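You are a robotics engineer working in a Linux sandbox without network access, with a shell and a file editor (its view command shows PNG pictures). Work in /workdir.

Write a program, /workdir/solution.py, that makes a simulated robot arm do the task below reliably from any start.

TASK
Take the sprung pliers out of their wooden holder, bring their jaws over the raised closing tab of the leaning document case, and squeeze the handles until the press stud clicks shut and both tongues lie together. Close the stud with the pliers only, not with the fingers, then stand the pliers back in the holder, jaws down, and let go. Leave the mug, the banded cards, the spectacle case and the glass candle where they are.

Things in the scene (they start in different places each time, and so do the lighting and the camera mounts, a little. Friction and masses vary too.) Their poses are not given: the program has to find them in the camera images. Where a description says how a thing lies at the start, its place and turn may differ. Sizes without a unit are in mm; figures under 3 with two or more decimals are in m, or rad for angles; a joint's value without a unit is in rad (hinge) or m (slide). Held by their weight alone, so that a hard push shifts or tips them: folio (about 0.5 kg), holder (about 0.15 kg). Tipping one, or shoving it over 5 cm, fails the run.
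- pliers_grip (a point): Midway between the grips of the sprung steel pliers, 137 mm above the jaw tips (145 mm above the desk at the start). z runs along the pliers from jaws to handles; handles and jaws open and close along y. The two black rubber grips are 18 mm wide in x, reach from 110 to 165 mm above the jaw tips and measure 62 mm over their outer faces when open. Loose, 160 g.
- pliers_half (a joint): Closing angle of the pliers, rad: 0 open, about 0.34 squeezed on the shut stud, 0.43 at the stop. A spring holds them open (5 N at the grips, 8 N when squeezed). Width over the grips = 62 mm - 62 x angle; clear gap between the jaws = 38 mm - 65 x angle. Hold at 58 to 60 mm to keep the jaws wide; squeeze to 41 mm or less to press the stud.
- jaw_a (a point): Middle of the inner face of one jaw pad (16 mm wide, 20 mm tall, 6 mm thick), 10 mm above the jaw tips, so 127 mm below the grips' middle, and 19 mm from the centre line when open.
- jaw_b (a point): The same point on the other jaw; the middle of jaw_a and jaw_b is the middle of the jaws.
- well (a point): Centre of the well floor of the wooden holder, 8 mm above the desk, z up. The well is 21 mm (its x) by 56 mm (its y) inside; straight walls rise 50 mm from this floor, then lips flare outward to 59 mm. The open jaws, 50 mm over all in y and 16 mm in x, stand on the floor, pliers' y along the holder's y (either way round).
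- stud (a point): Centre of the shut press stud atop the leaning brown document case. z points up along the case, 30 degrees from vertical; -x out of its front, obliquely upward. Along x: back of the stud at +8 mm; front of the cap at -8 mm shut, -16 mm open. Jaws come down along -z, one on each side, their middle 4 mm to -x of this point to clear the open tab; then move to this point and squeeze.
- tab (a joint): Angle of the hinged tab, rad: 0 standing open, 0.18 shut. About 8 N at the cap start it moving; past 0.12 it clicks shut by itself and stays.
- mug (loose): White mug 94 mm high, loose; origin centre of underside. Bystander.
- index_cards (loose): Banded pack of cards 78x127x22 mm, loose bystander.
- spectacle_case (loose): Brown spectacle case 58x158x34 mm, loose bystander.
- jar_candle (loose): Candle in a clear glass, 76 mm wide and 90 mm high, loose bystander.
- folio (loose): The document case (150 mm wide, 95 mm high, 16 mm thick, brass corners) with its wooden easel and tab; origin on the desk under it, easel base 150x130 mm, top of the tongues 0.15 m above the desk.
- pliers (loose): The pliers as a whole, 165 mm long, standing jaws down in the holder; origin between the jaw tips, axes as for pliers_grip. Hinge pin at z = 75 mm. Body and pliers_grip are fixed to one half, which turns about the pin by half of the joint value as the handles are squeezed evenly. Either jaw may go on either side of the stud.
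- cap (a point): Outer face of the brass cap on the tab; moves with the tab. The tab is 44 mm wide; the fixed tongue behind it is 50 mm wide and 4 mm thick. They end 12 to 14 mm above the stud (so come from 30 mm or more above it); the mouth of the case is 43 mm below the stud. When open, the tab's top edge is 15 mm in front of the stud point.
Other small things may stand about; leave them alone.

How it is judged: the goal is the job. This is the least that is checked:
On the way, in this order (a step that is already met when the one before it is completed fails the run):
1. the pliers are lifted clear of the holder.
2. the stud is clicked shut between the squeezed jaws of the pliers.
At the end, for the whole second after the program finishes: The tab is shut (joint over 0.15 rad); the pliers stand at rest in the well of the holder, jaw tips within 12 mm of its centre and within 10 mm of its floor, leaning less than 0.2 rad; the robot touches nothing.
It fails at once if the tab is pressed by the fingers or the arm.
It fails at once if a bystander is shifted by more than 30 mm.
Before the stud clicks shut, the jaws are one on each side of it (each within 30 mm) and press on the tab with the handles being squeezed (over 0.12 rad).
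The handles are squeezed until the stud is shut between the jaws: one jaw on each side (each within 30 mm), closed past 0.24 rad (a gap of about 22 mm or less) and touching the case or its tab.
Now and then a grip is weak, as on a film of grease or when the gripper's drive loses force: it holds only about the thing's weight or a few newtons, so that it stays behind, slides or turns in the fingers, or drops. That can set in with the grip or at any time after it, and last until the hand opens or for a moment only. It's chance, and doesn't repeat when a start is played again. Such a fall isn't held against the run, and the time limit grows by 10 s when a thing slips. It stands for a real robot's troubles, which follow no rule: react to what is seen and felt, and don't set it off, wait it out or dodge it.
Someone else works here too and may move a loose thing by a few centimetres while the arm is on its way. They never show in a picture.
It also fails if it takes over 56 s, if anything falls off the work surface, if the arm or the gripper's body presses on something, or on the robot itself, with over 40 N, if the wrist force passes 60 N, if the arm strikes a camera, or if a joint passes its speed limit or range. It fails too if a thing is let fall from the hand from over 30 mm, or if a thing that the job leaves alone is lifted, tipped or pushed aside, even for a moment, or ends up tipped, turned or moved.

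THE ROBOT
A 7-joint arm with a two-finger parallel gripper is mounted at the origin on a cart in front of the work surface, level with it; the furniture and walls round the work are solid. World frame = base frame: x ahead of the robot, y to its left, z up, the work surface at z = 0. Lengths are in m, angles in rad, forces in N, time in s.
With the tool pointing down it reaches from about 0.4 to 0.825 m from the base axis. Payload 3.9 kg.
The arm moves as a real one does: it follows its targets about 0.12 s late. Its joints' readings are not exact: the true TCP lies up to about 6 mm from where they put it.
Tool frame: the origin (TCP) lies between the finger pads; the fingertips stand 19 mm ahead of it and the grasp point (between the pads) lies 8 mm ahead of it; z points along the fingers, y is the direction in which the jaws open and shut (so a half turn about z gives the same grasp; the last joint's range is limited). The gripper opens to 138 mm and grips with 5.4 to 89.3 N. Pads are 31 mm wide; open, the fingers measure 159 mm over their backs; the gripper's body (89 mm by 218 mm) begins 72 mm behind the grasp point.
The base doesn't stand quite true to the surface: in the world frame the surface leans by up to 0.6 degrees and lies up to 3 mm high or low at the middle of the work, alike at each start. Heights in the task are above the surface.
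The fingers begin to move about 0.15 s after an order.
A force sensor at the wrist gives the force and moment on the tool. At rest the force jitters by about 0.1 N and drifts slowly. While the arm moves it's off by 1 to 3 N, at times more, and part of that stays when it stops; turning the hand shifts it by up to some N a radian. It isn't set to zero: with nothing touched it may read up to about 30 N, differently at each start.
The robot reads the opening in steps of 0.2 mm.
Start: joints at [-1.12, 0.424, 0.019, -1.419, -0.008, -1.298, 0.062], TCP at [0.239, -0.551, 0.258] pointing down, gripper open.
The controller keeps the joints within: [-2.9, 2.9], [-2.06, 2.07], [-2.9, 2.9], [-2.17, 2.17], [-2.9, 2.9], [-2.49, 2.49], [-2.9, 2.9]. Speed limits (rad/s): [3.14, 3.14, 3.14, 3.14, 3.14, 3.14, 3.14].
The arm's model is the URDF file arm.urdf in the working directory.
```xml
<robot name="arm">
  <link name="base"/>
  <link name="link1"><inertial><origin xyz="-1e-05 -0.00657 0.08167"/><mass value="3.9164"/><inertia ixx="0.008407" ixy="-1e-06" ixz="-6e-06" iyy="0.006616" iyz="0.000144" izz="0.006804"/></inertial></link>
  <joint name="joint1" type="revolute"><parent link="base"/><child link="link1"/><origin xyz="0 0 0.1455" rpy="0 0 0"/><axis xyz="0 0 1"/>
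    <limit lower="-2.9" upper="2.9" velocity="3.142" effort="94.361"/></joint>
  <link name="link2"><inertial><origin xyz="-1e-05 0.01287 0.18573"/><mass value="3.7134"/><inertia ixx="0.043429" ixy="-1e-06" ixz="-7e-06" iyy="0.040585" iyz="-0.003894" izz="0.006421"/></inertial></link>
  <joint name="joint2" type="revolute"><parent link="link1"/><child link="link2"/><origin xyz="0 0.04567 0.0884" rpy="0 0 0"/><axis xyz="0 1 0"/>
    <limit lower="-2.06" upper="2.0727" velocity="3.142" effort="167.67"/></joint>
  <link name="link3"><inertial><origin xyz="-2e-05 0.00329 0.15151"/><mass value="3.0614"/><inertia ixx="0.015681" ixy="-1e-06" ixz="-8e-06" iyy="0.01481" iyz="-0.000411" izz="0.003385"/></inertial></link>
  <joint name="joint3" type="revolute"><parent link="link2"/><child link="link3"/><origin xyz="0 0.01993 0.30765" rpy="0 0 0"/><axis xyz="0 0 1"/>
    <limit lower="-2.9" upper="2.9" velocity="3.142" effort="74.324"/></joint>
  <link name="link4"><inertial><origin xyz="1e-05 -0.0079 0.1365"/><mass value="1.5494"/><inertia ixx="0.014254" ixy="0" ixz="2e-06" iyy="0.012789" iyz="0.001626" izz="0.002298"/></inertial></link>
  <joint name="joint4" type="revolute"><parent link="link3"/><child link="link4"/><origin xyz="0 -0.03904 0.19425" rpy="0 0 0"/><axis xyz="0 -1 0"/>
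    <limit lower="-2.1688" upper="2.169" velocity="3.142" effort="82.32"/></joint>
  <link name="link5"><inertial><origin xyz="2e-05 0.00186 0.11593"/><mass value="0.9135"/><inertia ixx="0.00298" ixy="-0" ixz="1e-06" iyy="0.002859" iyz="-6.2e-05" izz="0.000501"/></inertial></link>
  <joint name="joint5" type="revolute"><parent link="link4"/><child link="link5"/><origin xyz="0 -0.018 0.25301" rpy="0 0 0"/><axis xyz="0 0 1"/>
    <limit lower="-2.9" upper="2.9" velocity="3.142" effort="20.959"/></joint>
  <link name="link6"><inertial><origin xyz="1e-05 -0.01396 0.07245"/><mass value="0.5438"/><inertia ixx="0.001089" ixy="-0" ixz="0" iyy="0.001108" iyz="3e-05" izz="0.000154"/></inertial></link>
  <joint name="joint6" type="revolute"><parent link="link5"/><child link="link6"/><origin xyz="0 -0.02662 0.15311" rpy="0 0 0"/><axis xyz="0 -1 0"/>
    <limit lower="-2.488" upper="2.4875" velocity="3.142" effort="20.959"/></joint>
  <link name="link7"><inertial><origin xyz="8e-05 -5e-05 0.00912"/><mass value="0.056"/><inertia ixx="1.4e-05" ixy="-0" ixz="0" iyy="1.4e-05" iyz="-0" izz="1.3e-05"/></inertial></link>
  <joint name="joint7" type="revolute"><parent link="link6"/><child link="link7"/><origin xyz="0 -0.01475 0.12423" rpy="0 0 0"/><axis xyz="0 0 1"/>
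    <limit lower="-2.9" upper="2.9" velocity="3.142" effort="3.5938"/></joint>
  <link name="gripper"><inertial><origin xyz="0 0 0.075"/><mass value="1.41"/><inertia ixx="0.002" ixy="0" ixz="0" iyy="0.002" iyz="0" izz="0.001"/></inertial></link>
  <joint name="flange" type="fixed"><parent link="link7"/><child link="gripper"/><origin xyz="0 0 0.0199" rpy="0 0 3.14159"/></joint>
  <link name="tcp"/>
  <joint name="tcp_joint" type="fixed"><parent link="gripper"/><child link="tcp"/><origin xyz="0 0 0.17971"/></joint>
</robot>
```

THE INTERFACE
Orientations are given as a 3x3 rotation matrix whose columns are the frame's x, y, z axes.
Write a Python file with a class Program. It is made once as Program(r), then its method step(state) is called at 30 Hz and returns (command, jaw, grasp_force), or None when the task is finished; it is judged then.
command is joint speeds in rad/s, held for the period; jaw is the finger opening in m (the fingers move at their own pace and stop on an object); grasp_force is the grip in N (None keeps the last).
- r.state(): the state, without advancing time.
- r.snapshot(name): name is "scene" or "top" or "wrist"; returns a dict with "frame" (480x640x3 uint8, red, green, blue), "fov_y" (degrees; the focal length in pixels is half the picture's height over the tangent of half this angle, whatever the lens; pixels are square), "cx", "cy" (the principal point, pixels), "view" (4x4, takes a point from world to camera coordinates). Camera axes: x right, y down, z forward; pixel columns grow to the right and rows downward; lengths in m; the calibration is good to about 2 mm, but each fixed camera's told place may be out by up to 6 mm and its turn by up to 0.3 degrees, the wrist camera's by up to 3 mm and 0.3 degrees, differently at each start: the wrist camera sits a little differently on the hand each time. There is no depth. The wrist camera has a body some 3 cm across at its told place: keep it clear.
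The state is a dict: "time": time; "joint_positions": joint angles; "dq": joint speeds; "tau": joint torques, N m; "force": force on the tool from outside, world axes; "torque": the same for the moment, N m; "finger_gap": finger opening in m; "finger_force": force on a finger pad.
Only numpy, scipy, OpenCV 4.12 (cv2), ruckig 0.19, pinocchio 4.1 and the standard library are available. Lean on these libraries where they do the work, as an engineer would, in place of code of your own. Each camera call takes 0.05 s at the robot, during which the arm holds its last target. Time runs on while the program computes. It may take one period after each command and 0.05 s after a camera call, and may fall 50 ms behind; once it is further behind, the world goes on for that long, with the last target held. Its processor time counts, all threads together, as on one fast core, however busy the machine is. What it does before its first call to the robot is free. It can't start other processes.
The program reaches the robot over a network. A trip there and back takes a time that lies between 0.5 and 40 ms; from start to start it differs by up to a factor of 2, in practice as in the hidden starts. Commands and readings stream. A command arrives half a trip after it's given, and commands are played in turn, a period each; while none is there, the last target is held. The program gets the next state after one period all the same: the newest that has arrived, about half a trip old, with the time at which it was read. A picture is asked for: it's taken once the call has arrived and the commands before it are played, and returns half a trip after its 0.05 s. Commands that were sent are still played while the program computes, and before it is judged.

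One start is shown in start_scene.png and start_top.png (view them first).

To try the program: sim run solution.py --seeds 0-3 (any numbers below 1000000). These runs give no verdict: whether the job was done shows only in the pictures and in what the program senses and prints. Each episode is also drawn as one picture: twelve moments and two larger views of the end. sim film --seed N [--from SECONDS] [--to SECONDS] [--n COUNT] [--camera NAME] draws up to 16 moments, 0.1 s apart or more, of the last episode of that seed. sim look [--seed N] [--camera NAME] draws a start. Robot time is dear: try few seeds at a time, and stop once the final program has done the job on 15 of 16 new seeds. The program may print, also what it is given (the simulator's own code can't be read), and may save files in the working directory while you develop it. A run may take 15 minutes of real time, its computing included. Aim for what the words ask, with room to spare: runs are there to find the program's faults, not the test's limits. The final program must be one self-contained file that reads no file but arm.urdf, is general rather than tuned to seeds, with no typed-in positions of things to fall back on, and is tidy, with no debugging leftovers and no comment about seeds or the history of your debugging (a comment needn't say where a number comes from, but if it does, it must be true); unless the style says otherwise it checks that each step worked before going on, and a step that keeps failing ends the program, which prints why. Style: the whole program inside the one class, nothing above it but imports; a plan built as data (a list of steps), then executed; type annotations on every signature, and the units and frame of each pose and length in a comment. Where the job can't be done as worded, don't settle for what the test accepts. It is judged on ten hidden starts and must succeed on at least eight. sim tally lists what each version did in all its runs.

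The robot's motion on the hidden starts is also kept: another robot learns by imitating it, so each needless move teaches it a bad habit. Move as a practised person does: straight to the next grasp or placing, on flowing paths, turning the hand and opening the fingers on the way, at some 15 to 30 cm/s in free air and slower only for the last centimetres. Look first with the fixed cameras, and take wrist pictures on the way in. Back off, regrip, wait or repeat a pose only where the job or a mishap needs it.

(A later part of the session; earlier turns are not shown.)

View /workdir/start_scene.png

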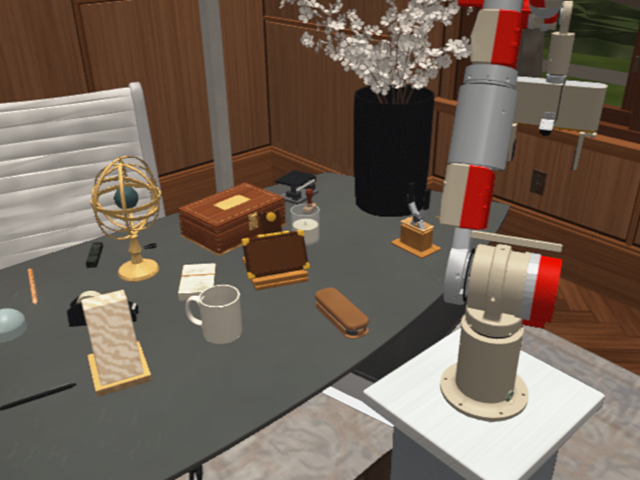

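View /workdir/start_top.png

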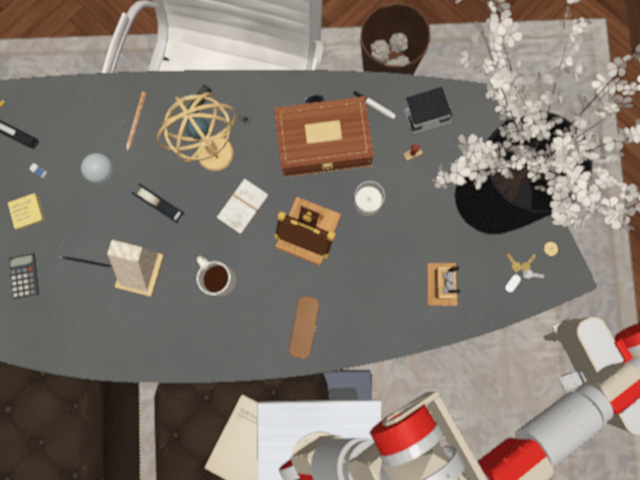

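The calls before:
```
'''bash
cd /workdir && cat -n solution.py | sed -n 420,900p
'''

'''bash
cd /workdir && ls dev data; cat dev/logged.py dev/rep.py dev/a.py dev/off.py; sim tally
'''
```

```text
   420	        return 0.5 * float(np.linalg.norm(self.twist(self.forward(q), tool)[3:]))
   421	
   422	    def crowding(self, path: list[np.ndarray]) -> float:
   423	        """A fine for the gripper's body or the wrist camera coming near the vase at tool poses in the world (m)."""
   424	        if self.vase is None:
   425	            return 0.0
   426	        points = (np.array(path) @ self.hull.T)[:, :3] - self.vase[:3, 3:]
   427	        beside = np.hypot(points[:, 0], points[:, 1]) - self.VASE[0] / 2
   428	        over = points[:, 2] - self.VASE[1]
   429	        gap = np.where((beside > 0) & (over > 0), np.hypot(beside, over), np.maximum(beside, over))
   430	        return 400 * max(0.0, self.berth - gap.min())
   431	
   432	    def cluttered(self, tool: np.ndarray) -> int:
   433	        """How many low points of the hand, at a tool pose in the world (m), lie on something in both overview pictures."""
   434	        tips = [(x, y, 0.019, 1) for x, y in product((-0.015, 0.015), (-0.052, 0.052))]  # tool frame, m
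   435	        points = np.vstack([self.hull, tips]) @ tool.T
   436	        points = points[points[:, 2] < 0.15]
   437	        desk = np.array([(x, y, 0, 1) for x, y in product(np.linspace(0.4, 0.7, 9), np.linspace(-0.35, 0.35, 15))])
   438	        blocked = np.ones(len(points), bool)
   439	        for shot in self.overview:
   440	            pixels = self.project(shot, (np.vstack([points, desk]) @ shot.view.T)[:, :3]).astype(np.float32)
   441	            colours = cv2.remap(shot.image, pixels[None], None, cv2.INTER_LINEAR)[0]
   442	            blocked &= np.linalg.norm(colours[:len(points)] - np.median(colours[len(points):], axis=0), axis=1) > 20
   443	        return int(blocked.sum())
   444	
   445	    # ---------------------------------------------------------------- moving
   446	
   447	    def unstick(self, change: np.ndarray) -> np.ndarray:
   448	        """Extra joint travel (rad) for this period that makes up for friction when a joint turns back."""
   449	        before = self.heading - self.settled
   450	        self.heading = np.clip(self.heading + change / 0.002, -1, 1)
   451	        self.settled += (self.heading - self.settled) * self.PERIOD / 0.6
   452	        return (self.heading - self.settled - before) * self.STICTION
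   453	
   454	    def launch(self, goal: np.ndarray, speed: float) -> float:
   455	        """Adds a stroke to a tool pose in the world (m) at a top speed (m/s); gives its end on the motion clock."""
   456	        twist = self.twist(self.goal, goal)
   457	        length = max(np.linalg.norm(twist[:3]), 0.2 * np.linalg.norm(twist[3:]), 1e-4)  # m; 1 rad counts as 0.2 m
   458	        limits = ruckig.InputParameter(1)
   459	        limits.target_position = [1.0]
   460	        limits.max_velocity, limits.max_acceleration, limits.max_jerk = ([k * speed / length] for k in (1, 3.2, 28))
   461	        profile = ruckig.Trajectory(1)
   462	        ruckig.Ruckig(1).calculate(limits, profile)
   463	        self.strokes.append(self.Stroke(twist, profile, self.clock))
   464	        self.goal = goal
   465	        return max(stroke.start + stroke.profile.duration for stroke in self.strokes)
   466	
   467	    def advance(self) -> np.ndarray:
   468	        """Runs the strokes on by one period and gives the tool's target in the world, m."""
   469	        self.clock += self.rate * self.PERIOD
   470	        while self.strokes and self.clock >= self.strokes[0].start + self.strokes[0].profile.duration:
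   471	            self.base = self.displaced(self.base, self.strokes.pop(0).twist)
   472	        target = self.base
   473	        for twist, profile, start in self.strokes:
   474	            target = self.displaced(target, twist * profile.at_time(min(self.clock - start, profile.duration))[0][0])
   475	        return target
   476	
   477	    def travel(self, goal: np.ndarray, speed: float, lead: float = 0.0, limit: float = 20.0) -> Generator:
   478	        """Moves to a tool pose in the world (m) and returns lead s early, so that what follows blends in.
   479	
   480	        Fails if the wrist force changes by more than limit N.
   481	        """
   482	        end, rest = self.launch(goal, speed), np.median(self.forces, axis=0)
   483	        while self.clock < end - lead:
   484	            yield from self.tick()
   485	            if np.linalg.norm(np.median(list(self.forces)[-3:], axis=0) - rest) > limit:
   486	                raise self.Mishap("something is in the way")
   487	
   488	    def rise(self, height: float, lead: float = 0.0) -> Generator:
   489	        """Moves height m straight up."""
   490	        yield from self.travel(self.pose((0, 0, height)) @ self.goal, self.MEDIUM, lead)
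   491	
   492	    def halt(self) -> Generator:
   493	        """Brakes along the path and drops what is left of it."""
   494	        while self.strokes and self.rate > 0:
   495	            self.rate = max(0.0, self.rate - 0.2)
   496	            yield
   497	        self.strokes, self.rate = [], 1.0
   498	        self.base = self.goal = self.forward(self.q)
   499	
   500	    def on_target(self) -> bool:
   501	        """Whether the arm has caught up, judged at the jaws."""
   502	        now, goal = (tool @ self.held @ self.pose((0, 0, -self.JAWS))
   503	                     for tool in (self.forward(self.state["joint_positions"]), self.goal))
   504	        return self.distance(now, goal) < 0.0025
   505	
   506	    def close_to(self, gap: float, seconds: float) -> Generator:
   507	        """Brings the fingers' opening to gap m at an even pace."""
   508	        for self.jaw in np.linspace(self.jaw, gap, round(seconds / self.PERIOD) + 1)[1:]:
   509	            yield from self.tick()
   510	
   511	    def wait(self, seconds: float, until: Callable[[], bool] = bool) -> Generator:
   512	        for _ in range(round(seconds / self.PERIOD)):
   513	            if until():
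   514	                return
   515	            yield from self.tick()
   516	
   517	    def tick(self) -> Generator:
   518	        """Lets one period pass, and notices if the pliers leave the hand."""
   519	        yield
   520	        if self.place == "hand" and self.state["finger_force"] < 0.5:
   521	            self.place = "lost"
   522	            raise self.Mishap("the pliers have left the hand")
   523	
   524	    def forward(self, q: np.ndarray) -> np.ndarray:
   525	        """The tool in the world (m) at joints q."""
   526	        pin.framesForwardKinematics(self.arm, self.arm_data, np.asarray(q))
   527	        return self.arm_data.oMf[self.tcp].homogeneous.copy()
   528	
   529	    def inverse(self, tool: np.ndarray, q: np.ndarray, rounds: int) -> np.ndarray:
   530	        """Joints near q that bring the tool to a pose in the world (m), by damped least squares."""
   531	        q = q.copy()
   532	        for _ in range(rounds):
   533	            error = self.twist(self.forward(q), tool)
   534	            jac = pin.computeFrameJacobian(self.arm, self.arm_data, q, self.tcp, pin.LOCAL_WORLD_ALIGNED)[:, self.MOVING]
   535	            q[self.MOVING] += np.linalg.solve(jac.T @ jac + 3e-4 * np.eye(6), jac.T @ error)
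   536	            q = np.clip(q, self.arm.lowerPositionLimit + 0.08, self.arm.upperPositionLimit - 0.08)
   537	        return q
   538	
   539	    # ---------------------------------------------------------------- seeing the things
   540	
   541	    def look(self, camera: str) -> Shot:
   542	        raw = self.robot.snapshot(camera)
   543	        frame, view = raw["frame"], np.array(raw["view"])
   544	        focal = frame.shape[0] / 2 / np.tan(np.radians(raw["fov_y"]) / 2)
   545	        tool = np.linalg.inv(self.told_mount @ view)
   546	        if camera == "wrist":
   547	            frame, view = frame[:self.BODY_ROW], view @ tool @ self.mount_error @ np.linalg.inv(tool)
   548	        return self.Shot(cv2.transform(frame.astype(np.float32), self.MIX), focal,
   549	                         np.array([raw["cx"], raw["cy"]]), view, tool)
   550	
   551	    def calibrate(self) -> None:
   552	        """Finds the wrist camera's mount, and corrects it by where the camera sees the fingers."""
   553	        self.told_mount = self.mount_error = np.eye(4)
   554	        shot = self.look("wrist")
   555	        tool = self.forward(self.robot.state()["joint_positions"])
   556	        self.told_mount = np.linalg.inv(shot.view @ tool)
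   557	        fingers, score = max((self.fit(shot, self.finger_body(), tool @ self.pose((0, 0, depth)), self.ON_MOUNT, reach=10)
   558	                              for depth in (0, -0.003, -0.006)), key=lambda f: f[1])
   559	        if score > 0.4:
   560	            self.mount_error = np.linalg.inv(tool) @ fingers
   561	
   562	    def hand_body(self, shot: Shot) -> Body:
   563	        """The fingers and what they hold, in the world."""
   564	        fingers = self.moved(self.finger_body(), shot.tool)
   565	        if self.place != "hand":
   566	            return fingers
   567	        return self.join(fingers, self.moved(self.pliers_body(self.state["finger_gap"]), shot.tool @ self.held))
   568	
   569	    def scan(self, shot: Shot, body: Body, middle: np.ndarray, period: float, spread: tuple) -> tuple[np.ndarray, float]:
   570	        """World pose (m) and score of a thing within 0.5 m of a world pose, at any yaw; it looks alike every period rad."""
   571	        best = (middle, 0.0)
   572	        for rough in self.match(shot, body, self.yawed(middle, np.arange(0, period, np.pi / 12)), 0.5, 3):
   573	            for guess in self.match(shot, body, self.yawed(rough, np.arange(-2, 3) * np.pi / 24), 0.03, 1):
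   574	                best = max(best, self.fit(shot, body, guess, spread, reach=4 if shot.view[2, 3] > 1 else 8), key=lambda f: f[1])
   575	        return best
   576	
   577	    def find_vase(self, shot: Shot) -> np.ndarray | None:
   578	        """The world pose (m) of the vase, the largest black patch within the arm's reach in the top picture."""
   579	        black = (shot.image[..., 0] < 0.67 * np.median(shot.image[..., 0])) & (np.abs(shot.image[..., 1]) < 8)
   580	        black = cv2.morphologyEx(black.astype(np.uint8), cv2.MORPH_OPEN, np.ones((9, 9), np.uint8))
   581	        _, labels, stats, middles = cv2.connectedComponentsWithStats(black)
   582	        areas = stats[1:, cv2.CC_STAT_AREA] * (self.on_plane(shot, middles[1:], 0)[:, 0] > 0.4)
   583	        if areas.max(initial=0) < 1000:
   584	            return None
   585	        below = np.linalg.inv(shot.view)[:3, 3] * (1, 1, 0)  # the desk under the camera, m in the world
   586	        away = self.on_plane(shot, np.argwhere(labels == 1 + areas.argmax())[:, ::-1], 0) - below
   587	        reach = np.linalg.norm(away, axis=1)
   588	        heading = away[reach < reach.min() + 0.03].mean(0)  # the end nearest the camera is the vase's foot
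   589	        guess = self.pose(below + heading / np.linalg.norm(heading) * (reach.min() + self.VASE[0] / 2))
   590	        return self.fit(shot, self.vase_body(), guess, self.ON_DESK, reach=6)[0]
   591	
   592	    def see_on_desk(self, shot: Shot, body: Body, guess: np.ndarray, name: str, rider: Body | None = None) -> Generator:
   593	        """Gives the world pose (m) of the holder or the case near a guess, searching wider if it was moved.
   594	
   595	        The rider, in the same frame as the body, is something that stands in it.
   596	        """
   597	        guess = self.pose((*guess[:2, 3], 0), (0, 0, np.arctan2(guess[1, 0], guess[0, 0])))
   598	        hand = self.hand_body(shot)
   599	        body = body if rider is None else self.join(body, rider)
   600	        found, score = self.fit(shot, body, guess, self.ON_DESK, hand)
   601	        yield
   602	        if score < 0.7:
   603	            for other in self.match(shot, body, self.yawed(guess, np.arange(-4, 5) * 0.15), 0.09, 2):
   604	                yield
   605	                found, score = max((found, score), self.fit(shot, body, other, self.ON_DESK, hand), key=lambda f: f[1])
   606	        if score < self.SEEN:
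   607	            raise self.Mishap(f"the {name} is not in sight")
   608	        return found
   609	
   610	    def see_standing(self, shot: Shot) -> Generator:
   611	        """Updates the world poses of the holder and of the pliers that stand in it."""
   612	        inside = np.linalg.inv(self.holder) @ self.pliers
   613	        upright = self.standing @ self.flips[int(inside[0, 0] < 0)]
   614	        self.holder = yield from self.see_on_desk(shot, self.holder_body(), self.holder, "holder",
   615	                                                  self.moved(self.pliers_body(), upright))
   616	        foot = self.pose((0, 0, self.TIPS))
   617	        guesses = [self.holder @ upright @ np.linalg.inv(foot) @ self.pose(turn=(0, lean, 0)) @ foot
   618	                   for lean in (0, 0.05, -0.05, 0.1, -0.1)]
   619	        around = self.join(self.hand_body(shot), self.moved(self.holder_body(), self.holder))
   620	        pliers, score = yield from self.best_fit(shot, self.pliers_body(), guesses, self.IN_WELL, around)
   621	        if score < self.SEEN:
   622	            self.place = "lost"
   623	            raise self.Mishap("the pliers are not in the holder")
   624	        self.pliers = pliers
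   625	
   626	    def see_held(self, shot: Shot, behind: Body) -> Generator:
   627	        """Updates the pliers' pose in the tool frame; behind is what lies under them, in the world."""
   628	        slips = sorted(((slide, turn) for slide in (0, 0.01, 0.02, 0.03) for turn in np.arange(-3, 4) * 0.15),
   629	                       key=lambda slip: slip[0] * 15 + abs(slip[1]))
   630	        guesses = [shot.tool @ self.held @ self.pose(turn=(0, turn, 0)) @ self.pose((0, 0, -slide))
   631	                   for slide, turn in slips]
   632	        around = self.join(self.moved(self.finger_body(), shot.tool), behind)
   633	        body = self.pliers_body(self.state["finger_gap"])
   634	        pliers, score = yield from self.best_fit(shot, body, guesses, self.IN_HAND, around)
   635	        if score < 0.4:
   636	            raise self.Mishap("the pliers cannot be made out in the hand")
   637	        self.held = np.linalg.inv(shot.tool) @ pliers
   638	
   639	    # ---------------------------------------------------------------- fitting models to pictures
   640	
   641	    def best_fit(self, shot: Shot, body: Body, guesses: list[np.ndarray], spread: tuple, around: Body) -> Generator:
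   642	        """Gives the best world pose (m) and its score from several guesses, stopping at a good one."""
   643	        best = (guesses[0], 0.0)
   644	        for guess in guesses:
   645	            best = max(best, self.fit(shot, body, guess, spread, around, reach=8), key=lambda f: f[1])
   646	            yield
   647	            if best[1] > 0.65:
   648	                break
   649	        return best
   650	
< truncated lines 232-248 >
...d = self.edge_offsets(shot, self.project(shot, points), normals, contrast, span)
   668	            pull = np.c_[normals, -(normals * points[:, :2]).sum(1) / points[:, 2]] * shot.focal / points[:, 2:]
   669	            axes = (shot.view @ guess)[:3, :3]
   670	            jac = np.c_[pull @ axes, np.cross(points - seen[:3, 3], pull) @ axes][found]
   671	            offsets, delta = offsets[found], np.zeros(6)
   672	            for scale in (span, span / 2, span / 4, span / 4):
   673	                weighted = jac.T / (1 + ((offsets - jac @ delta) / scale) ** 2) / span
   674	                delta = np.linalg.solve(weighted @ jac + stiffness, weighted @ offsets - stiffness @ change)
   675	            change += delta
   676	            score = np.count_nonzero(np.abs(offsets - jac @ delta) < 1.2) / len(points)
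   677	        return guess @ self.pose(change[:3], change[3:]), score
   678	
   679	    def outline(self, shot: Shot, boxes: Body, count: int) -> tuple[np.ndarray, np.ndarray, np.ndarray]:
   680	        """Visible points (camera frame, m) on the outlines of the first count boxes (camera frame).
   681	
   682	        Also gives their outward normals in the picture and the change of colour expected across them.
   683	        """
   684	        along = np.repeat(np.eye(3), 4, axis=0)  # the twelve edges of a box and the two faces at each
   685	        face_a = np.roll(along, 1, axis=1) * np.tile([1, 1, -1, -1], 3)[:, None]
   686	        face_b = np.roll(along, 2, axis=1) * np.tile([1, -1, 1, -1], 3)[:, None]
   687	        axes, centres = boxes.pose[:, :3, :3], boxes.pose[:, :3, 3]
   688	        eye = -np.einsum("bji,bj->bi", axes, centres)
   689	        core = np.maximum(boxes.half - boxes.radius[:, None], 1e-5)
   690	        facing_a, facing_b = (eye @ face.T > core @ np.abs(face).T for face in (face_a, face_b))
   691	        box, edge = np.nonzero((facing_a != facing_b)[:count])
   692	        arm = np.einsum("nij,nj->ni", axes[box], (face_a + face_b)[edge] * core[box])
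   693	        half = np.einsum("nij,nj->ni", axes[box], along[edge] * core[box])
   694	        middle = centres[box] + arm
   695	        out = np.cross(middle, half)
   696	        size = np.linalg.norm(out, axis=1)
   697	        out *= (np.sign((out * arm).sum(1)) / size)[:, None]
   698	        spacing = 2 if shot.view[2, 3] > 1 else 4  # pixels; closer for a camera far off
   699	        samples = np.round(2 * size / (middle ** 2).sum(1) * shot.focal / spacing).astype(int)
   700	        i = np.repeat(np.arange(len(box)), samples)
   701	        share = (np.arange(len(i)) - (np.cumsum(samples) - samples)[i] + 0.5) / samples[i] * 2 - 1
   702	        box, out = box[i], out[i]
   703	        points = middle[i] + half[i] * share[:, None] + out * boxes.radius[box, None]
   704	        pixels = self.project(shot, points)
   705	        keep = (points[:, 2] > 0.05) & ((pixels > 3) & (pixels < np.array(shot.image.shape[1::-1]) - 4)).all(1)
   706	        points, box, out = points[keep], box[keep], out[keep]
   707	
   708	        rays = points / points[:, 2:] + out / shot.focal  # one pixel outside the outline
   709	        slope = 1 / (axes.transpose(0, 2, 1) @ rays.T + 1e-12)
   710	        mid, extent = -eye[:, :, None] * slope, (boxes.half - boxes.radius[:, None] / 4)[:, :, None] * np.abs(slope)
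   711	        enter, leave = (mid - extent).max(1), (mid + extent).min(1)
   712	        depth = np.where((enter < leave) & (leave > 0), enter, np.inf)
   713	        depth[box, np.arange(len(box))] = np.inf
   714	        nearest = depth.min(0)
   715	        inner, outer = boxes.material[box], np.where(np.isfinite(nearest), boxes.material[depth.argmin(0)], 0)
   716	        keep = (inner != outer) & (nearest > points[:, 2] - 0.001)
   717	        normals = out[keep, :2] / np.linalg.norm(out[keep, :2], axis=1, keepdims=True)
   718	        return points[keep], normals, self.PALETTE[inner[keep]] - self.PALETTE[outer[keep]]
   719	
   720	    @staticmethod
   721	    def edge_offsets(shot: Shot, pixels: np.ndarray, normals: np.ndarray, contrast: np.ndarray,
   722	                     span: float) -> tuple[np.ndarray, np.ndarray]:
   723	        """Pixels along each normal to an edge of the expected colours within span, and whether there is one."""
   724	        steps = np.arange(-round(2 * span) - 3, round(2 * span) + 4) / 2
   725	        line = (pixels[:, None] + normals[:, None] * steps[:, None]).astype(np.float32)
   726	        colours = cv2.remap(shot.image, line, None, cv2.INTER_LINEAR, borderMode=cv2.BORDER_REPLICATE)
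   727	        unit = contrast / np.linalg.norm(contrast, axis=1, keepdims=True)
   728	        strength = ((colours[:, :-4] - colours[:, 4:]) @ unit[:, :, None])[..., 0]
   729	        left, here, right, steps = strength[:, :-2], strength[:, 1:-1], strength[:, 2:], steps[3:-3]
   730	        merit = np.minimum(here, 40) * ((here >= left) & (here > right)) * (1 - 0.6 * (steps / span) ** 2)
   731	        best = np.arange(len(pixels)), merit.argmax(1)
   732	        fraction = (left - right)[best] / (2 * (left - 2 * here + right)[best] - 1e-6)
   733	        return steps[best[1]] + 0.5 * np.clip(fraction, -1, 1), (here[best] > 7) & (merit[best] > 0)
   734	
   735	    def match(self, shot: Shot, body: Body, guesses: list[np.ndarray], radius: float, count: int) -> list[np.ndarray]:
   736	        """Slides drawings of a thing at each guess up to radius m over the desk; gives the count best world poses (m)."""
   737	        anchor = guesses[0] @ (*body.pose[:, :3, 3].mean(0), 1)  # middle of the thing in the world, m
   738	        per_metre = shot.focal / (shot.view @ anchor)[2]
   739	        shrink = max(2, round(0.004 * per_metre))
   740	        margin = round(radius * per_metre / shrink)
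   741	        border = margin + 60
   742	        small = cv2.resize(shot.image, None, fx=1 / shrink, fy=1 / shrink, interpolation=cv2.INTER_AREA)
   743	        small = cv2.copyMakeBorder(small, *[border] * 4, cv2.BORDER_CONSTANT, value=self.PALETTE[0].tolist())
   744	        signs = np.array(np.meshgrid(*[(-1, 1)] * 3)).reshape(3, 8).T
   745	        hits = []
   746	        for guess in guesses:
   747	            boxes = self.moved(body, shot.view @ guess)
   748	            corners = (signs * boxes.half[:, None]) @ boxes.pose[:, :3, :3].transpose(0, 2, 1) + boxes.pose[:, None, :3, 3]
   749	            pixels = (self.project(shot, corners) + 0.5) / shrink - 0.5 + border
   750	            low, high = np.floor(pixels.min((0, 1))).astype(int) - 3, np.ceil(pixels.max((0, 1))).astype(int) + 4
   751	            drawing = np.full((*(high - low)[::-1], 3), self.PALETTE[0], np.float32)
   752	            for box, material in zip(pixels - low, boxes.material):
   753	                hull = cv2.convexHull(np.round(box * 16).astype(np.int32))
   754	                cv2.fillConvexPoly(drawing, hull, self.PALETTE[material].tolist(), cv2.LINE_8, 4)
   755	            start = np.maximum(low - margin, 0)
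   756	            window = small[start[1]:max(0, high[1] + margin), start[0]:max(0, high[0] + margin)]
   757	            if window.shape[0] < drawing.shape[0] or window.shape[1] < drawing.shape[1]:
   758	                continue
   759	            likeness = cv2.matchTemplate(window, drawing, cv2.TM_CCOEFF_NORMED)
   760	            middle = guess @ (*body.pose[:, :3, 3].mean(0), 1)
   761	            for _ in range(count):
   762	                _, value, _, spot = cv2.minMaxLoc(likeness)
   763	                cv2.circle(likeness, spot, round(0.05 * per_metre / shrink), -1, -1)
   764	                pixel = self.project(shot, (shot.view @ middle)[:3]) + (start + spot - low) * shrink
   765	                hits.append((value, self.pose(self.on_plane(shot, pixel, middle[2]) - middle[:3]) @ guess))
   766	        best: list[np.ndarray] = []
   767	        for _, hit in sorted(hits, key=lambda h: -h[0]):
   768	            if len(best) < count and all(self.distance(hit, other) > 0.03 for other in best):
   769	                best.append(hit)
   770	        return best
   771	
   772	    @staticmethod
   773	    def project(shot: Shot, points: np.ndarray) -> np.ndarray:
   774	        """Pixels of points in the camera frame, m."""
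   775	        return points[..., :2] / points[..., 2:] * shot.focal + shot.centre
   776	
   777	    @staticmethod
   778	    def on_plane(shot: Shot, pixels: np.ndarray, height: float) -> np.ndarray:
   779	        """The world points (m) seen at pixels, if they lie height m above the desk."""
   780	        camera = np.linalg.inv(shot.view)
   781	        rays = (pixels - shot.centre) / shot.focal @ camera[:3, :2].T + camera[:3, 2]
   782	        return camera[:3, 3] + rays * (height - camera[2, 3]) / rays[..., 2:]
   783	
   784	    # ---------------------------------------------------------------- models
   785	    # Each row: material, a frame in the thing's own (m), and in that frame centre, size and rounding (mm).
   786	    # Rows run from the desk upward, which is the order in which they are drawn.
   787	
   788	    def holder_body(self) -> Body:
   789	        own = np.eye(4)
   790	        return self.boxes([("wood", own, (0, 0, 4), (75, 110, 8), 3.5),
   791	                           ("wall", own, (0, 0, 33), (41.5, 75.6, 50), 1),
   792	                           ("lip", own, (0, 0, 67.3), (41.8, 76.6, 3), 1)])
   793	
   794	    def case_body(self, tab_open: float = 0.18) -> Body:
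   795	        """The easel and the case, with the tab standing tab_open rad off the tongue."""
   796	        own, stud = np.eye(4), self.stud
   797	        tab = stud @ self.pose((-0.004, 0, -0.0443), (0, -tab_open, 0))
   798	        return self.boxes([("wood", own, (0, 0, 5.6), (150, 130, 11.2), 2.8),
   799	                           ("wood", own, (-68.2, 0, 18.4), (9, 130, 11.7), 2.5),
   800	                           ("leather", stud, (1.9, 0, -90.3), (15, 150, 95), 4.8),
   801	                           ("leather", stud, (-7.1, 0, -90.3), (2, 133.5, 74), 0.5),
   802	                           *[("brass", stud, (1.5, y, z), (17.1, 17.6, 17.6), 4.3)
   803	                             for y in (-67.3, 67.3) for z in (-129.3, -50.2)],
   804	                           *[("brass", stud, (-7.6, y, -42.1), (6.1, 16.4, 6.1), 2) for y in (-30.2, 30.2)],
   805	                           ("leather", stud, (3.5, 0, -15.2), (4, 50, 59.6), 1.5),
   806	                           ("leather", tab, (0, 0, 28.3), (4, 44, 56.6), 1.5)])
   807	
   808	    def vase_body(self) -> Body:
   809	        width, height = np.multiply(self.VASE, 1000)
   810	        return self.boxes([("vase", self.pose(turn=(0, 0, k * np.pi / 8)), (0, 0, height / 2), (width, width / 5, height), 0.1)
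   811	                           for k in range(8)])
   812	
   813	    def pliers_body(self, width: float = 0.062) -> Body:
   814	        """The pliers held to width m over the grips."""
   815	        angle = max(0.0, 0.062 - width) / self.PIN
   816	        hinge = self.pose((0, 0, -self.PIN))
   817	        bars = [("steel", (-22, -75), (-22, -55), 16, 6, 1),  # ends (y, z) from the pin, width, thickness, rounding; mm
   818	                ("steel", (-21.8, -58), (-20.1, -27), 13.8, 6.1, 1),
   819	                ("steel", (-20.3, -31.3), (-7.4, -7.7), 14.2, 8.5, 1),
   820	                ("steel", (9.4, 10), (26.1, 35.6), 13.8, 8.4, 1),
   821	                ("rubber", (25.7, 35), (27.3, 90), 18, 9, 3.1)]
   822	        rows = [("pin", hinge @ self.pose(turn=(k * np.pi / 4, 0, 0)), (0, 0, 0), (18, 19, 7.9), 0.2) for k in range(4)]
   823	        for material, start, end, wide, thick, rounding in bars:
   824	            run, middle = np.subtract(end, start), np.add(end, start) / 2000
   825	            bar = self.pose(turn=(angle / 2, 0, 0)) @ self.pose((0, *middle), (np.arctan2(-run[0], run[1]), 0, 0))
   826	            rows += [(material, hinge @ side @ bar, (0, 0, 0), (wide, thick, np.hypot(*run)), rounding)
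   827	                     for side in self.flips]
   828	        return self.boxes(rows)
   829	
   830	    def finger_body(self) -> Body:
   831	        """The fingers as they stand now, in the tool frame."""
   832	        sides = [side @ self.pose((0, self.state["finger_gap"] / 2, 0)) for side in self.flips]
   833	        return self.boxes([row for side in sides for row in (("rubber", side, (0, 1.2, -5.3), (28.3, 3.2, 48.2), 0.5),
   834	                                                             ("finger", side, (0, 6.9, -22), (29.5, 8.2, 85), 0.5))])
   835	
   836	    def boxes(self, rows: Iterable[tuple]) -> Body:
   837	        materials, frames, centres, sizes, roundings = zip(*rows)
   838	        return self.Body(np.array([list(self.COLOURS).index(material) for material in materials]),
   839	                         np.array([frame @ self.pose(np.divide(centre, 1000)) for frame, centre in zip(frames, centres)]),
   840	                         np.divide(sizes, 2000), np.divide(roundings, 1000))
   841	
   842	    @staticmethod
   843	    def moved(body: Body, pose: np.ndarray) -> Body:
   844	        """A thing in the frame in which its pose (m) is given."""
   845	        return body._replace(pose=pose @ body.pose)
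   846	
   847	    def join(self, first: Body, second: Body) -> Body:
   848	        return self.Body(*map(np.concatenate, zip(first, second)))
   849	
   850	    # ---------------------------------------------------------------- poses
   851	
   852	    @staticmethod
   853	    def pose(shift: Iterable[float] = (0, 0, 0), turn: Iterable[float] = (0, 0, 0)) -> np.ndarray:
   854	        """A pose from a shift (m) and a rotation vector (rad)."""
   855	        return pin.SE3(pin.exp3(np.array(turn, float)), np.array(shift, float)).homogeneous
   856	
   857	    @staticmethod
   858	    def twist(start: np.ndarray, end: np.ndarray) -> np.ndarray:
   859	        """Shift (m) and rotation vector (rad) from one pose to another, in the axes of their common frame."""
   860	        return np.concatenate([end[:3, 3] - start[:3, 3], pin.log3(end[:3, :3] @ start[:3, :3].T)])
   861	
   862	    @staticmethod
   863	    def displaced(start: np.ndarray, twist: np.ndarray) -> np.ndarray:
   864	        """A pose shifted (m) and turned in place (rad) by a twist."""
   865	        return pin.SE3(pin.exp3(twist[3:]) @ start[:3, :3], start[:3, 3] + twist[:3]).homogeneous
   866	
   867	    def yawed(self, pose: np.ndarray, yaws: Iterable[float]) -> list[np.ndarray]:
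   868	        """A world pose (m) turned in place about the vertical by each of some angles, rad."""
   869	        return [self.displaced(pose, np.array([0, 0, 0, 0, 0, yaw])) for yaw in yaws]
   870	
   871	    @staticmethod
   872	    def distance(first: np.ndarray, second: np.ndarray) -> float:
   873	        """Between the origins of two poses in one frame, m."""
   874	        return float(np.linalg.norm(first[:3, 3] - second[:3, 3]))
```

```text
data:
hp.pkl
k0.png
k1.png
look
m.png
m0.png
m1.png
mf.png
mh.png
p0_1799221190.859.pkl
p0_1799221190.997.pkl
p1.pkl
p2.pkl
r0.png
r1.png
runs
s0.png
s1.png
v.png
v0.png
v1.png
v10.png
v11.png
v12.png
v13.png
v14.png
v15.png
v16.png
v17.png
v18.png
v2.png
v3.png
v4.png
v5.png
v6.png
v7.png
v8.png
v9.png

dev:
a.py
b.py
base.py
common.py
dry.py
logged.py
off.py
probe0.py
probe1.py
probe2.py
rep.py
t_top.py
trk.py
v1.py
verdict.py
vis.py
import sys,os,pickle,time,importlib; sys.path.insert(0,'/workdir')
import numpy as np, solution
importlib.reload(solution)
class Rec:
    def __init__(s,r,p): s.r=r;s.p=p
    def state(s): return s.r.state()
    def snapshot(s,n):
        x=s.r.snapshot(n);s.p.out(('shot',n,dict(x),s.p.state));return x
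class Program(solution.Program):
    def __init__(s,r):
        s.id=f'{os.getpid()}_{int(time.time()*1000)%10**8}';s.fh=open(f'/workdir/data/runs/{s.id}.pkl','wb');print('ID',s.id)
        super().__init__(Rec(r,s))
    def out(s,x): pickle.dump(x,s.fh);s.fh.flush()
    def fit(s,shot,body,guess,spread,around=None,reach=14):
        T,q=super().fit(shot,body,guess,spread,around,reach)
        s.out(('fit',tuple(body),guess,spread,None if around is None else tuple(around),T,q,shot.view,shot.tool));return T,q
    def step(s,st):
        t=time.process_time();o=super().step(st);g=s.task.gi_yieldfrom
        s.out(('st',st,s.q,s.jaw,g.__name__ if g else '',time.process_time()-t));return o
    def squeeze(s):
        g=super().squeeze()
        for _ in g:
            yield
        yield from s.wait(.1)
        s.look('wrist')
#Ha95d544b9f8a7ebb6c72db00616209fafrom off import *
import re,subprocess
def load(seed):
    i=open(f'data/runs/seed{seed}').read();f=open(f'data/runs/{i}.pkl','rb');L=[]
    while 1:
        try:L.append(pickle.load(f))
        except Exception:return L
def report(seed,pics=False,quiet=False):
    L=load(seed);p=Program(R());names={p.ON_DESK:'desk',p.IN_WELL:'well',p.IN_HAND:'hand',p.ON_MOUNT:'mount'};ims=[];cur=None;shots=[]
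    for x in L:
        if x[0]=='shot':cur=[x,{}];shots.append(cur)
        if x[0]=='fit':
            k=names.get(x[3],'other')+str(len(x[1][0]));o=cur[1].get(k);cur[1][k]=(x,1) if o is None else (max(o[0],x,key=lambda y:y[6]),o[1]+1)
    for (_,n,raw,st),F in shots[1:]:
        line=f"  {st['time']:5.1f} {n[0]}";im=None
        for k,(x,c) in F.items():
            T=x[5];rel=np.linalg.inv(x[8])@T@np.linalg.inv(p.square_grip) if k.startswith('hand') else np.linalg.inv(x[2])@T
            line+=f" | {k}x{c} {x[6]:.2f} {np.round(rel[:3,3]*1e3,1)} {np.round(np.degrees(pin.log3(rel[:3,:3])),1)}"
            if pics:
                fr=raw['frame'];sh=p.Shot(cv2.transform(fr.astype(np.float32),p.MIX),foc(raw),np.array([raw['cx'],raw['cy']]),x[7],x[8])
                im=overlay(p,sh,p.Body(*x[1]),T,None if x[4] is None else p.Body(*x[4]),im)
        if not quiet:print(re.sub(r'  +',' ',line))
        if pics: ims.append(cv2.resize(im if im is not None else raw['frame'],(1280,960))[80:760,280:920] if n=='wrist' and pics==1 else cv2.resize(im if im is not None else raw['frame'],(640,680 if pics==1 else 480),interpolation=cv2.INTER_AREA))
    S=[x for x in L if x[0]=='st'];t=np.array([x[1]['time'] for x in S]);g=lambda k:np.array([x[1][k] for x in S]);ph=[x[4] for x in S]
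    ff=g('finger_force');print('  ',' '.join(f'{b}@{t[i]:.1f}' for i,(a,b) in enumerate(zip(['']+ph,ph)) if a!=b),'cpu',np.sort([x[5] for x in S])[-3:].round(3),'squeeze gap',g('finger_gap').min())
    try:
        i=ph.index('squeeze');j=[k for k,x in enumerate(L) if x is S[i]][0];case=[x[5] for x in L[:j] if x[0]=='fit' and len(x[1][0])==12 and x[6]>.6][-1];held=[np.linalg.inv(x[8])@x[5] for x in L[:j] if x[0]=='fit' and x[3]==p.IN_HAND][-1]
        J=np.array([(np.linalg.inv(case@p.stud)@fk(a)@held@[0,0,-.127,1])[:3]*1e3 for a in g('joint_positions')[max(0,i-45):i]]);m=J[:,2]<25
        print('   jaw x while entering',J[m,0].min().round(1),J[m,0].max().round(1),'max pad force',ff[i-m.sum():i].max().round(1))
    except Exception as e: print('   no squeeze',e)
    if pics:
        save('data/r0.png',grid(ims,3));P=np.array([fk(q)[:3,3] for q in g('joint_positions')])
        plot('data/r1.png',t,[('p',P),('v',np.linalg.norm(np.gradient(P,t+np.arange(len(t))*1e-6,axis=0),axis=1).clip(0,.6)),('dq',g('dq')),('F',g('force')-g('force')[0]),('ff',ff.clip(0,12)),('gap',np.c_[g('finger_gap'),[x[3] for x in S]].clip(0,.07)*1e3)],1500,190)
if __name__=='__main__':
    if sys.argv[1]=='run':
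        import hashlib;src=open('dev/logged.py').read().split('#H')[0];open('dev/logged.py','w').write(src+'#H'+hashlib.md5(open('solution.py','rb').read()).hexdigest())
        o=subprocess.run(['sim','run',sys.argv[3] if len(sys.argv)>3 else 'dev/logged.py','--seeds',sys.argv[2]],capture_output=True,text=True);o=o.stdout+o.stderr
        for b in re.split(r'(?m)^(?=seed \d+:)',o):
            print(b.rstrip());m=re.search(r'seed (\d+):.*?ID (\S+)',b,re.S)
            if m: open(f'data/runs/seed{m[1]}','w').write(m[2]);report(m[1],quiet=len(sys.argv)>4)
    else: report(sys.argv[1],int(sys.argv[2]) if len(sys.argv)>2 else 1)
from rep import *
S,_=pickle.load(open('data/p2.pkl','rb'));r=R();p=Program(r);p.told_mount=np.linalg.inv(S[0]['view']@fk(S[0]['state']['joint_positions']))
for i in (14,15,16,17,18,19,20):
    r.raw={S[i]['name']:S[i]};sh=p.look(S[i]['name']);t=time.process_time();T,q=p.scan(sh,p.pliers_body(),p.pose((.5,-.05,0))@p.lying,2*np.pi,p.LYING);print(i,S[i]['name'],round(q,2),T[:3,3],T[:3,2],time.process_time()-t)
r.raw={'top':S[20],'scene':S[15]};p.overview=[p.look('top'),p.look('scene')];p.pliers=T;p.holder=p.pose((.533,-.277,0),(0,0,2.143));p.q=S[12]['state']['joint_positions'];p.cluttered=lambda t:0
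g=p.choose_slant();print(g);X=T@np.linalg.inv(g);print(X,[(X@[x,0,.019,1])[2] for x in(-.0155,.0155)])
import sys,time; sys.path.insert(0,'/workdir')
from common import *
from solution import Program
class R:
    raw={}
    st={'time':0,'force':np.zeros(3),'finger_gap':.095,'finger_force':0,'joint_positions':np.array(Program.START)}
    def state(s): return s.st
    def snapshot(s,n): return s.raw[n]
def overlay(p,shot,body,T,around=None,im=None,k=2):
    b=p.moved(body,shot.view@T)
    if around is not None:b=p.join(b,p.moved(around,shot.view))
    if im is None: im=cv2.resize(np.clip(shot.image@np.linalg.inv(p.MIX).T,0,255).astype(np.uint8),None,fx=k,fy=k,interpolation=cv2.INTER_CUBIC)
    P=p.outline(shot,b,len(body.radius))[0]
    for u in (p.project(shot,P)+.5)*k-.5: cv2.circle(im,tuple(np.round(u).astype(int).tolist()),1,(0,255,255),-1)
    return im
def grid(ims,n):
    ims=ims+[ims[0]*0]*(-len(ims)%n);return np.vstack([np.hstack(ims[i:i+n]) for i in range(0,len(ims),n)])
version 1, dev/probe0.py: 2 runs, on seeds 0-1; peak wrist force 3 N, highest fall 0 mm, largest shift of a thing to be left alone 0 mm
version 2, dev/probe1.py: 1 runs, on seeds 1; peak wrist force 11 N, highest fall 0 mm, largest shift of a thing to be left alone 0 mm
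version 3, dev/probe2.py: 1 runs, on seeds 1; peak wrist force 16 N, highest fall 1 mm, largest shift of a thing to be left alone 2 mm
version 4, dev/probe2.py: 1 runs, on seeds 1; peak wrist force 7 N, highest fall 1 mm, largest shift of a thing to be left alone 2 mm
version 5, dev/logged.py: 7 runs, on seeds 4-6,27,43,46; peak wrist force 25 N, highest fall 0 mm, largest shift of a thing to be left alone 30 mm
version 6, dev/logged.py: 6 runs, on seeds 7-12; peak wrist force 10 N, highest fall 0 mm, largest shift of a thing to be left alone 0 mm
The program as it stands hasn't run.
```

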